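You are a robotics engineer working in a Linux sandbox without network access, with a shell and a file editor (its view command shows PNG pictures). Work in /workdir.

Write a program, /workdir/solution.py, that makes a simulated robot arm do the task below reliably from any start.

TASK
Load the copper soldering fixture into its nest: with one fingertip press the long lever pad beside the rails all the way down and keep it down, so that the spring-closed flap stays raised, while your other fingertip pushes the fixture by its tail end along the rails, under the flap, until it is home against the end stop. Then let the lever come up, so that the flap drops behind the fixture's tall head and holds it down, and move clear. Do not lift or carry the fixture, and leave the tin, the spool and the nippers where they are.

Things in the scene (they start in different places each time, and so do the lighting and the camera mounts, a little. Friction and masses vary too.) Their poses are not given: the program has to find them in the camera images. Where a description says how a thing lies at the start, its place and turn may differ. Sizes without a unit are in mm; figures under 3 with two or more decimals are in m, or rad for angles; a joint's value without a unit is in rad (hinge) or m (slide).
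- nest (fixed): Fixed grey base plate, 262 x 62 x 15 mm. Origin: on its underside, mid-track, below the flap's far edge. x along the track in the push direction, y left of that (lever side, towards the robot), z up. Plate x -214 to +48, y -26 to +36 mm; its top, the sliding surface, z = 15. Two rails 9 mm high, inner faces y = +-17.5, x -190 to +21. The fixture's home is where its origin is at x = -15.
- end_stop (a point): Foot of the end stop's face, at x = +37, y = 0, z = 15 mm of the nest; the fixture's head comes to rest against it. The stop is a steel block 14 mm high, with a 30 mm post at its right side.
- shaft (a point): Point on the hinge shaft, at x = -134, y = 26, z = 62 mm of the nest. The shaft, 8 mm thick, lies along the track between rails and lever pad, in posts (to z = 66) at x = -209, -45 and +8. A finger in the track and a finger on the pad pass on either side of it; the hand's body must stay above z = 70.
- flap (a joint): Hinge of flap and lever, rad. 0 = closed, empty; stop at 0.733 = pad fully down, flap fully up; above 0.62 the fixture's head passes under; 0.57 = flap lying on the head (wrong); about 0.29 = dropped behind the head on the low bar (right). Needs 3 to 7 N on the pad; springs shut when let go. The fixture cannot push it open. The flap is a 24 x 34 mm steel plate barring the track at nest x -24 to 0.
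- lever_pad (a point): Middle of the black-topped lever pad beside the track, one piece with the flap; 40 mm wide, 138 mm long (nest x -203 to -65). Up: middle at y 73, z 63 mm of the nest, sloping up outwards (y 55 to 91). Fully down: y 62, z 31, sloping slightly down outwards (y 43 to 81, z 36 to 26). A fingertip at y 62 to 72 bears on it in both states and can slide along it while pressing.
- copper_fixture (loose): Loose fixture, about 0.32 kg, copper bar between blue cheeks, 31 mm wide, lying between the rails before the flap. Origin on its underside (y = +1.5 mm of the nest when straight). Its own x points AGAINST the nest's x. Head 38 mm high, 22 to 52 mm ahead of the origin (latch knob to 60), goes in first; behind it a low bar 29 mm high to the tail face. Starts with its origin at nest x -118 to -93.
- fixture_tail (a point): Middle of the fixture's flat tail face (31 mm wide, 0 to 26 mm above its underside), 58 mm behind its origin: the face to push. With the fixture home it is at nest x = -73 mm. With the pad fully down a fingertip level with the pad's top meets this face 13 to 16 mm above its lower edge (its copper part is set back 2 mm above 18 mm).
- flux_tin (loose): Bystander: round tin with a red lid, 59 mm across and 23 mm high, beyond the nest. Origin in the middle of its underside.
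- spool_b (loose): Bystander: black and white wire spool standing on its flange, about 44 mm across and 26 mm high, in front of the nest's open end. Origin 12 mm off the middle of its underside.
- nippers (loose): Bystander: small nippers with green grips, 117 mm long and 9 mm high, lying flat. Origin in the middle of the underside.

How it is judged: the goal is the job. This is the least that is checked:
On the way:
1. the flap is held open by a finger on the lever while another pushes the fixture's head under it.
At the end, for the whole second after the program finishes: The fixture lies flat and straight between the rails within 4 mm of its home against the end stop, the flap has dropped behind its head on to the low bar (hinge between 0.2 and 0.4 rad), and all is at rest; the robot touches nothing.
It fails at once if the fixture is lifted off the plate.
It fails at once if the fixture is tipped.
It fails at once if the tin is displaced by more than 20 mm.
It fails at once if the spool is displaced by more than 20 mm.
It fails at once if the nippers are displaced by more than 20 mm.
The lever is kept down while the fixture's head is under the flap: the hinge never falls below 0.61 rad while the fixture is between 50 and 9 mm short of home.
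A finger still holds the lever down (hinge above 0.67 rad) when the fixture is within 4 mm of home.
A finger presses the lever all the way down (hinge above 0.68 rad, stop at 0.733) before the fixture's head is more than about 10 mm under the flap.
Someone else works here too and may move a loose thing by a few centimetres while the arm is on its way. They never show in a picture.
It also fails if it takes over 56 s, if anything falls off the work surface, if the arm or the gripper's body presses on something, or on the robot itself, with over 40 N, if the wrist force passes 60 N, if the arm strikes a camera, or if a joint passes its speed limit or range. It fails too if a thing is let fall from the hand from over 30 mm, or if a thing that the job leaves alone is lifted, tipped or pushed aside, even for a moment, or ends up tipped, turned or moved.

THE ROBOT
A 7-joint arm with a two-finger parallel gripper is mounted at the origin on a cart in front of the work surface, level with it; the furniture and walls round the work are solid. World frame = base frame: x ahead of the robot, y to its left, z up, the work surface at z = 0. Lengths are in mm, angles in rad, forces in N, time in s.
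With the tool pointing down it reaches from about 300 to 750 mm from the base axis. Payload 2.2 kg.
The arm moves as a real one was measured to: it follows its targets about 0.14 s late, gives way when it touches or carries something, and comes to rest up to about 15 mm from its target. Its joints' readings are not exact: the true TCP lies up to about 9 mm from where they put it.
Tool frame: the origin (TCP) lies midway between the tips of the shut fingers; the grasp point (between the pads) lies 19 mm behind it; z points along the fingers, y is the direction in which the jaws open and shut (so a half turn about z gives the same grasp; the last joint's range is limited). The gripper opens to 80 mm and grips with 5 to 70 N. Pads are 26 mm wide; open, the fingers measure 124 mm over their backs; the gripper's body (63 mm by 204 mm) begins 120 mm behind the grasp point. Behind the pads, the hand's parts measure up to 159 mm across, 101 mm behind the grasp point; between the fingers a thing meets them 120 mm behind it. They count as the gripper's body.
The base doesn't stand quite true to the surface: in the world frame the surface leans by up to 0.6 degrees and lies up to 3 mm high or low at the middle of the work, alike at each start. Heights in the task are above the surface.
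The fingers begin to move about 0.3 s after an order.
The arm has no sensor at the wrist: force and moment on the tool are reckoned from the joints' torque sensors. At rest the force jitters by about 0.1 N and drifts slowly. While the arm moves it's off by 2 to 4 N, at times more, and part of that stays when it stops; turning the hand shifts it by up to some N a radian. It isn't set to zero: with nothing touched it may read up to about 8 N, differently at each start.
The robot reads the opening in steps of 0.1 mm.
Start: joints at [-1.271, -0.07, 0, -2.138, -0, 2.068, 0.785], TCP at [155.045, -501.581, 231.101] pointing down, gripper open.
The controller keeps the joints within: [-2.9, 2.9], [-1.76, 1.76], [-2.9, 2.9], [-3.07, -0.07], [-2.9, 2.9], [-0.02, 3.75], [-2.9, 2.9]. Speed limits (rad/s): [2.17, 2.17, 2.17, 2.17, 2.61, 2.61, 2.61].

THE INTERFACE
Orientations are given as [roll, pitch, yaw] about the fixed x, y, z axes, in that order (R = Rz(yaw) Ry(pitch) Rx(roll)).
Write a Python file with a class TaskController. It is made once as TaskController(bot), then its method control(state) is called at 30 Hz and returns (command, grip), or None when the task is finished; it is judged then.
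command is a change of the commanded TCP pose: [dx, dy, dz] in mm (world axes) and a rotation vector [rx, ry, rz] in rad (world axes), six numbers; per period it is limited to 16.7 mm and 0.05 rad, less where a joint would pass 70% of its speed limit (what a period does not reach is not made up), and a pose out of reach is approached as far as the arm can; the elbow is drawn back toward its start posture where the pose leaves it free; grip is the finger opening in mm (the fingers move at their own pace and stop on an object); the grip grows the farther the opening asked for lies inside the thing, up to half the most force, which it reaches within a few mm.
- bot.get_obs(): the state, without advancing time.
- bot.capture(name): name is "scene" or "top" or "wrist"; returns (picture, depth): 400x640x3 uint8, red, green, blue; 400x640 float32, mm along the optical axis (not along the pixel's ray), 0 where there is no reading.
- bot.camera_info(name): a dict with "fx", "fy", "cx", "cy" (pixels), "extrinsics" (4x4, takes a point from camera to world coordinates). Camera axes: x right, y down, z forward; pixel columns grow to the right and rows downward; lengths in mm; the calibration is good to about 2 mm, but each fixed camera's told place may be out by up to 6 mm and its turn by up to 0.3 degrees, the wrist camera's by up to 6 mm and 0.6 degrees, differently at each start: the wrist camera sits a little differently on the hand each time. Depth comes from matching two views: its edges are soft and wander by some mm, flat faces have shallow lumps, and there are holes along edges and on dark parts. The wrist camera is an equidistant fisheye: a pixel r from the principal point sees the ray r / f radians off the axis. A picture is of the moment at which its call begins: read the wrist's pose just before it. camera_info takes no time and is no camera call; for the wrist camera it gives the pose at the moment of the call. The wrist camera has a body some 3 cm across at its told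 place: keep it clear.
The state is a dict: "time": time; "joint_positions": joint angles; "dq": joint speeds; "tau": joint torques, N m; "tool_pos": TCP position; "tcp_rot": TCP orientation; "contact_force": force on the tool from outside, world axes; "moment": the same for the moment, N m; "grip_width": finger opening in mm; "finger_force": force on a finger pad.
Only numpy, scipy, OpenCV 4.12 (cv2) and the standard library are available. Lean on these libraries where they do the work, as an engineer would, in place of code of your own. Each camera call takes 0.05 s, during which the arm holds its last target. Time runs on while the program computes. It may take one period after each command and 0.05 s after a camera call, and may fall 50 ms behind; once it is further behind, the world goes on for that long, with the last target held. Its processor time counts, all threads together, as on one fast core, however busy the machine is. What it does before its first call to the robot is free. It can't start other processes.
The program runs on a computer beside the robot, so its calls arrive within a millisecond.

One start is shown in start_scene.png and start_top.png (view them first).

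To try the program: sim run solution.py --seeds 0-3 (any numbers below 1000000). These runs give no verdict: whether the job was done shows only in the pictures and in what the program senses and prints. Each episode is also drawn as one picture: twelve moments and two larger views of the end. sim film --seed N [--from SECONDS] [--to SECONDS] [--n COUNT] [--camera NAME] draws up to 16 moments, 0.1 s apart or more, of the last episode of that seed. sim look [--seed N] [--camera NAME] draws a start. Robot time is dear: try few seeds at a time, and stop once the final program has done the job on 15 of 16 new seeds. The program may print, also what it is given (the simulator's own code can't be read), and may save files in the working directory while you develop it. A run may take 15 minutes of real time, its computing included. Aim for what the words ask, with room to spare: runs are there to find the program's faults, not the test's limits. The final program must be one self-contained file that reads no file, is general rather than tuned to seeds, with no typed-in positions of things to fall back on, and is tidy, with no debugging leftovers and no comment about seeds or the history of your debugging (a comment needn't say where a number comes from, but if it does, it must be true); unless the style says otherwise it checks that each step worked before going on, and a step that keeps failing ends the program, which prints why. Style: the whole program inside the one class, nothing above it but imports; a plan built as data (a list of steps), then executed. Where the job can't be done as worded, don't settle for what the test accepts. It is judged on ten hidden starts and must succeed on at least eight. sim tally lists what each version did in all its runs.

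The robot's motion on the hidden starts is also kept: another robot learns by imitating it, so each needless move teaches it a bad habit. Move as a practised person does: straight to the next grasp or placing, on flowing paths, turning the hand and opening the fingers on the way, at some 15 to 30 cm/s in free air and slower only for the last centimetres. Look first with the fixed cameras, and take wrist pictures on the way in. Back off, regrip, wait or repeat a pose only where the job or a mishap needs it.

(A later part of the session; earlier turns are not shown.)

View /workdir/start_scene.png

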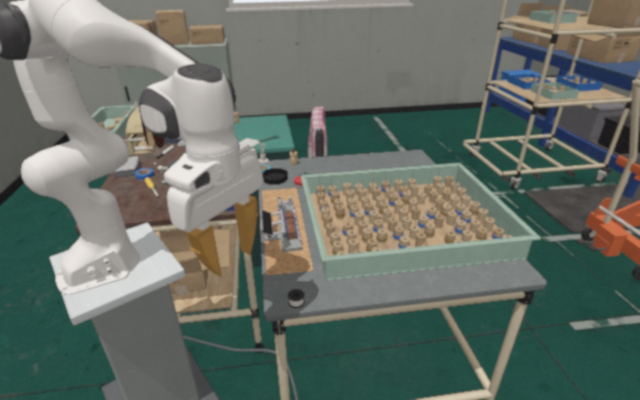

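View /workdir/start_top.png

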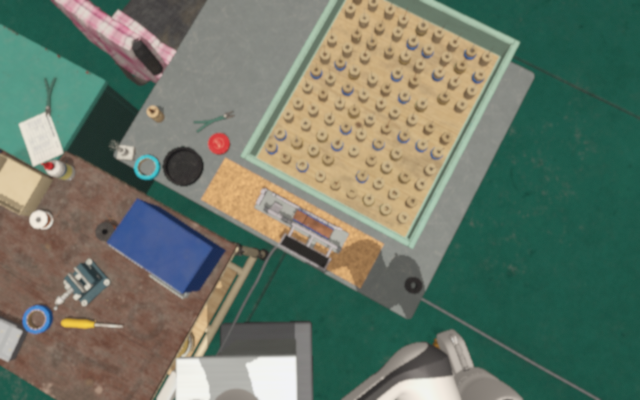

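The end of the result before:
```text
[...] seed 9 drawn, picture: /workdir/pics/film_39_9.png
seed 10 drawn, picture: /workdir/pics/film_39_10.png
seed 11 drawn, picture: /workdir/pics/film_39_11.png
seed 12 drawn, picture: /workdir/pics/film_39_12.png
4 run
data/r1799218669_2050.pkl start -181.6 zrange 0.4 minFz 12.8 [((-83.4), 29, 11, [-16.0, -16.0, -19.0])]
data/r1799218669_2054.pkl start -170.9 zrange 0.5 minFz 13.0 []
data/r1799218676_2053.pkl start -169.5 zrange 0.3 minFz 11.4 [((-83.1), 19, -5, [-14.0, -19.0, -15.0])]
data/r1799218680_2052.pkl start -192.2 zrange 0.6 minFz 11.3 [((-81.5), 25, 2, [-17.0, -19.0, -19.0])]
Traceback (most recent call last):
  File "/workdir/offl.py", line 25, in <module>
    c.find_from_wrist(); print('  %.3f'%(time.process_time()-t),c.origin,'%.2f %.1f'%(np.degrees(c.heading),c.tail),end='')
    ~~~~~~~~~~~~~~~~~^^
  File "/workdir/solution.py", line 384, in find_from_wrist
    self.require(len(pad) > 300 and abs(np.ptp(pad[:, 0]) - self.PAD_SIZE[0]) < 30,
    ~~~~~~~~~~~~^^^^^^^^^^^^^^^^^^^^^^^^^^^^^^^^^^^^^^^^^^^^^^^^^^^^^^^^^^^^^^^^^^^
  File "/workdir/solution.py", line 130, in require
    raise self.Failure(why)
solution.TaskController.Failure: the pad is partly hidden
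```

```bash
cd /workdir; sim run solution.py --seeds 100-107 | grep -v drawn
```

```text
seed 100: ran (9.07 s)
  peaks (forces smoothed over 0.04 s; joint_speed as a share of its limit): {'wrist_N': 27.53, 'joint_speed': 0.48}
  printed:
    fixture loaded: tail +0.3 mm from home, hinge at 0.28 rad
seed 101: ran (8.33 s)
  peaks (forces smoothed over 0.04 s; joint_speed as a share of its limit): {'wrist_N': 23.43, 'joint_speed': 0.57}
  printed:
    fixture loaded: tail +0.4 mm from home, hinge at 0.27 rad
seed 102: ran (8.17 s)
  peaks (forces smoothed over 0.04 s; joint_speed as a share of its limit): {'wrist_N': 25.45, 'joint_speed': 0.54}
  printed:
    fixture loaded: tail -0.8 mm from home, hinge at 0.27 rad
seed 103: ran (8.67 s)
  peaks (forces smoothed over 0.04 s; joint_speed as a share of its limit): {'wrist_N': 23.54, 'joint_speed': 0.53}
  printed:
    fixture loaded: tail +0.2 mm from home, hinge at 0.29 rad
seed 104: ran (8.53 s)
  peaks (forces smoothed over 0.04 s; joint_speed as a share of its limit): {'wrist_N': 24.8, 'joint_speed': 0.59}
  printed:
    fixture loaded: tail -0.4 mm from home, hinge at 0.27 rad
seed 105: ran (8.7 s)
  peaks (forces smoothed over 0.04 s; joint_speed as a share of its limit): {'wrist_N': 24.93, 'joint_speed': 0.54}
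  printed:
    fixture loaded: tail +0.0 mm from home, hinge at 0.28 rad
seed 106: ran (9.0 s)
  peaks (forces smoothed over 0.04 s; joint_speed as a share of its limit): {'wrist_N': 24.49, 'joint_speed': 0.53}
  printed:
    fixture loaded: tail +1.2 mm from home, hinge at 0.29 rad
seed 107: ran (8.4 s)
  peaks (forces smoothed over 0.04 s; joint_speed as a share of its limit): {'wrist_N': 27.14, 'joint_speed': 0.54}
  printed:
    fixture loaded: tail +0.2 mm from home, hinge at 0.29 rad
8 run
```

```bash
cd /workdir; sim run solution.py --seeds 108-115 | grep -v drawn; sim tally | tail -8; ls pics | grep -E '_1(0|1)[0-9]\.png'; python3 - <<'E'
import cv2,glob,numpy as np
W=[];T=[]
for s in range(100,116):
    im=cv2.imread(glob.glob(f'/workdir/pics/film_*_{s}.png')[0])
    a=cv2.resize(im[675+200:675+400,200:400],None,fx=2,fy=2,interpolation=cv2.INTER_CUBIC); cv2.putText(a,str(s),(5,25),0,.8,(0,255,255),2); W.append(a)
    T.append(im[675+70:675+400,700:1100])
cv2.imwrite('/workdir/a.png',np.vstack([np.hstack(W[i:i+4]) for i in range(0,16,4)]))
E
cp pics/film_*_109.png b.png
```

View /workdir/a.png

View /workdir/b.png

```text
seed 108: ran (8.33 s)
  peaks (forces smoothed over 0.04 s; joint_speed as a share of its limit): {'wrist_N': 27.47, 'joint_speed': 0.58}
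  printed:
    fixture loaded: tail +0.7 mm from home, hinge at 0.28 rad
seed 109: ran (8.77 s)
  peaks (forces smoothed over 0.04 s; joint_speed as a share of its limit): {'wrist_N': 24.76, 'joint_speed': 0.56}
  printed:
    fixture loaded: tail -0.4 mm from home, hinge at 0.27 rad
seed 110: ran (8.77 s)
  peaks (forces smoothed over 0.04 s; joint_speed as a share of its limit): {'wrist_N': 26.57, 'joint_speed': 0.59}
  printed:
    fixture loaded: tail -0.2 mm from home, hinge at 0.27 rad
seed 111: ran (8.8 s)
  peaks (forces smoothed over 0.04 s; joint_speed as a share of its limit): {'wrist_N': 26.36, 'joint_speed': 0.51}
  printed:
    fixture loaded: tail +1.0 mm from home, hinge at 0.27 rad
seed 112: ran (8.45 s, 0.05 s of it while the program computed)
  peaks (forces smoothed over 0.04 s; joint_speed as a share of its limit): {'wrist_N': 22.18, 'joint_speed': 0.6}
  printed:
    fixture loaded: tail -0.1 mm from home, hinge at 0.27 rad
seed 113: ran (8.7 s)
  peaks (forces smoothed over 0.04 s; joint_speed as a share of its limit): {'wrist_N': 23.74, 'joint_speed': 0.57}
  printed:
    fixture loaded: tail -0.6 mm from home, hinge at 0.27 rad
seed 114: ran (8.4 s)
  peaks (forces smoothed over 0.04 s; joint_speed as a share of its limit): {'wrist_N': 25.15, 'joint_speed': 0.54}
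  printed:
    fixture loaded: tail -0.2 mm from home, hinge at 0.28 rad
seed 115: ran (7.97 s)
  peaks (forces smoothed over 0.04 s; joint_speed as a share of its limit): {'wrist_N': 22.53, 'joint_speed': 0.6}
  printed:
    fixture loaded: tail -0.3 mm from home, hinge at 0.28 rad
8 run
version 7, dev.py: 2 runs, on seeds 2,4; peak wrist force 24 N, highest fall 0 mm, largest shift of a thing to be left alone 0 mm
version 8, dev.py: 4 runs, on seeds 1,3,5-6; peak wrist force 28 N, highest fall 0 mm, largest shift of a thing to be left alone 0 mm
version 9, dev2.py: 1 runs, on seeds 5; peak wrist force 31 N, highest fall 0 mm, largest shift of a thing to be left alone 0 mm
version 10, dev.py: 4 runs, on seeds 1,3,5-6; peak wrist force 28 N, highest fall 0 mm, largest shift of a thing to be left alone 0 mm
version 11, dev2.py: 1 runs, on seeds 7; peak wrist force 24 N, highest fall 0 mm, largest shift of a thing to be left alone 0 mm
version 12, dev3.py: 1 runs, on seeds 8; peak wrist force 27 N, highest fall 0 mm, largest shift of a thing to be left alone 0 mm
version 13, dev.py: 4 runs, on seeds 9-12; peak wrist force 28 N, highest fall 0 mm, largest shift of a thing to be left alone 0 mm
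version 14, solution.py as it stands: 16 runs, on seeds 100-115; peak wrist force 28 N, highest fall 0 mm, largest shift of a thing to be left alone 0 mm
film_47_100.png
film_47_101.png
film_47_102.png
film_47_103.png
film_47_104.png
film_47_105.png
film_47_106.png
film_47_107.png
film_55_108.png
film_55_109.png
film_55_110.png
film_55_111.png
film_55_112.png
film_55_113.png
film_55_114.png
film_55_115.png
```

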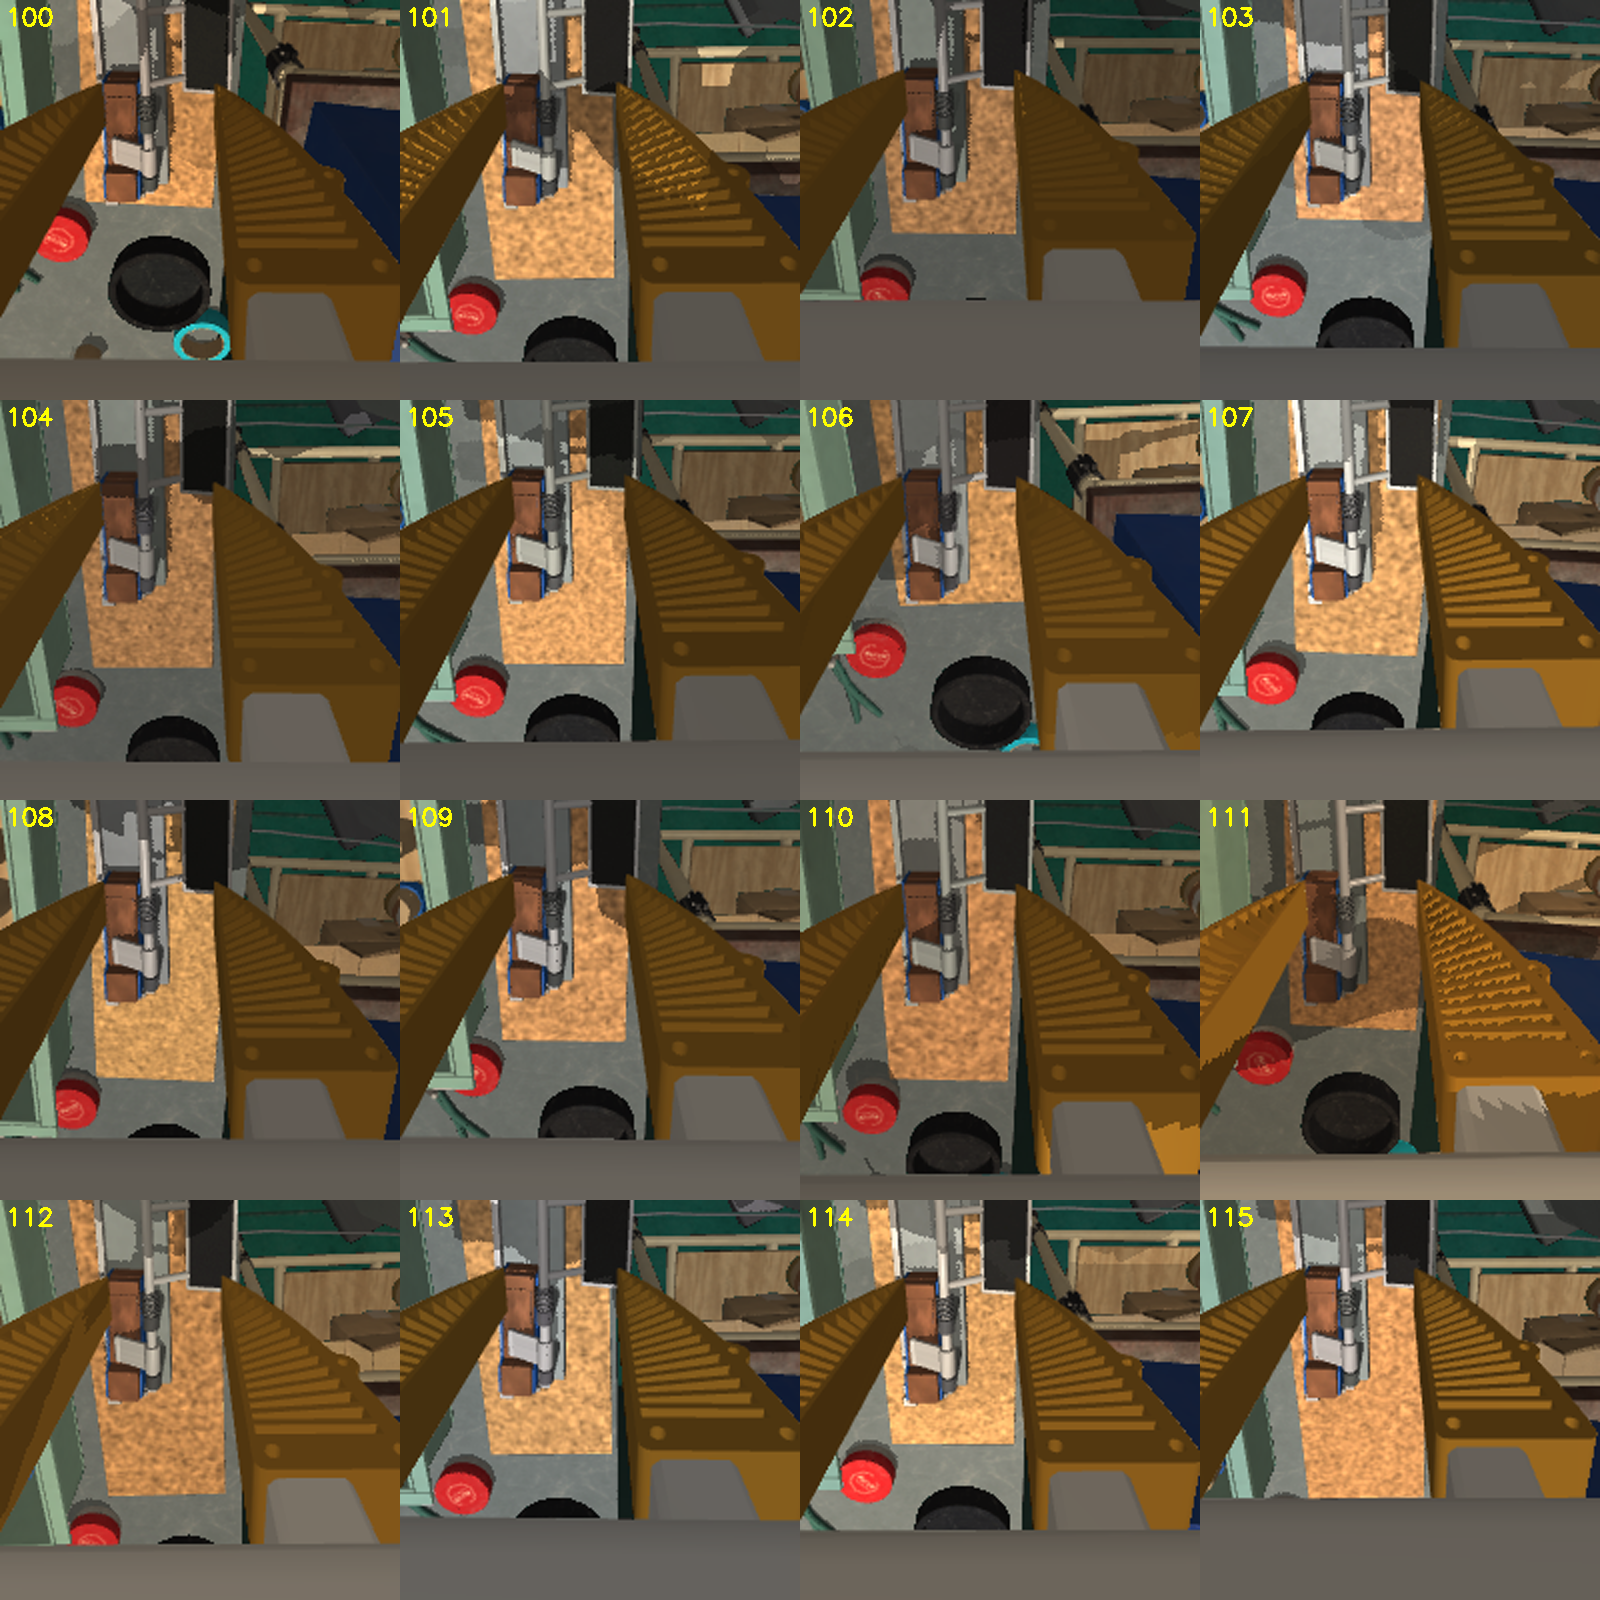

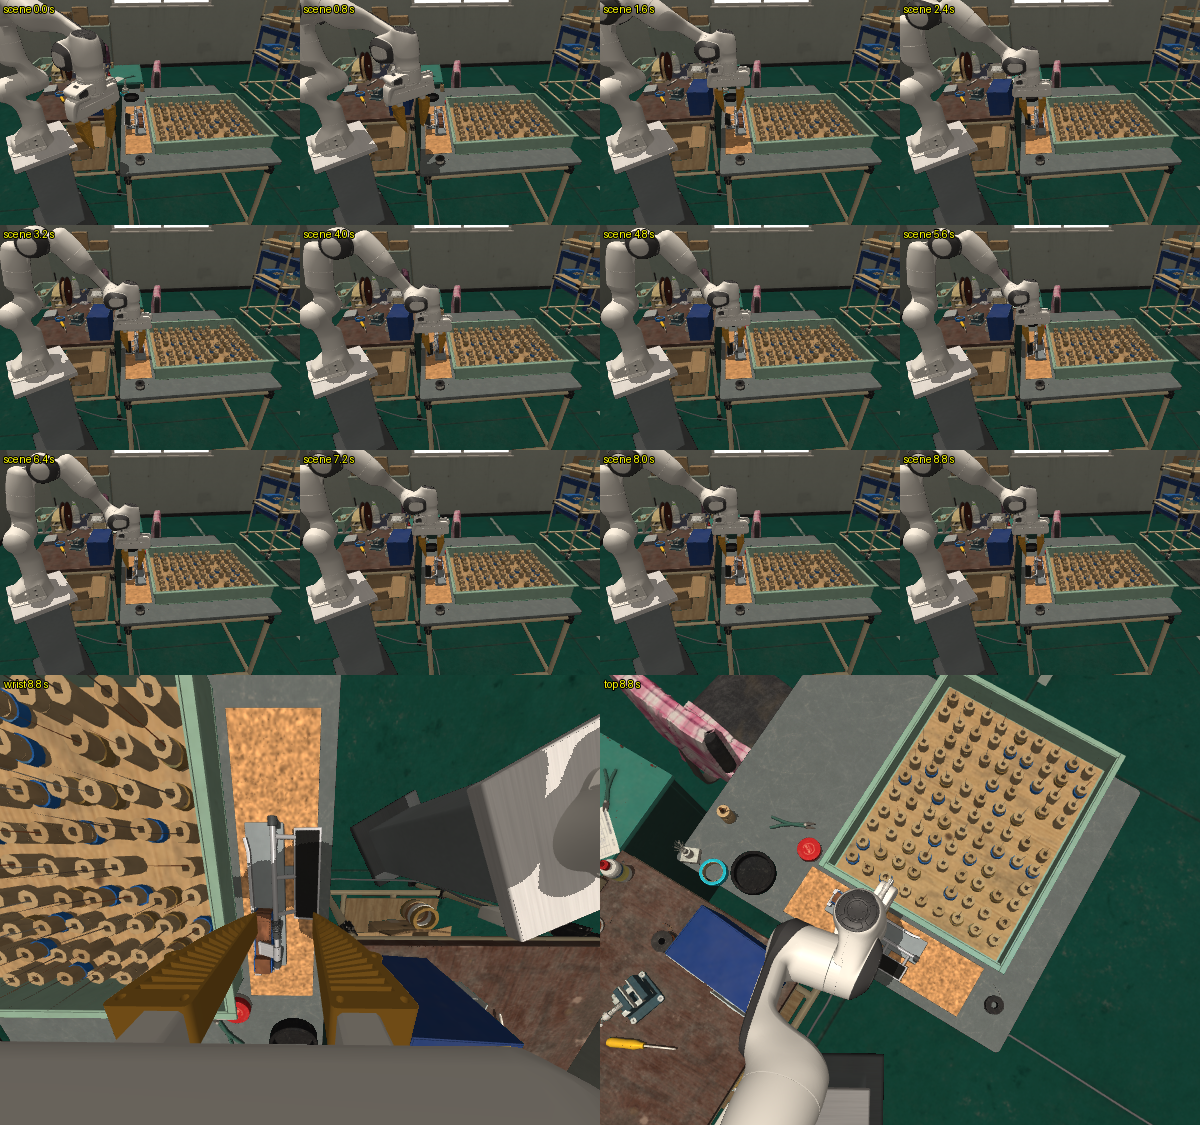

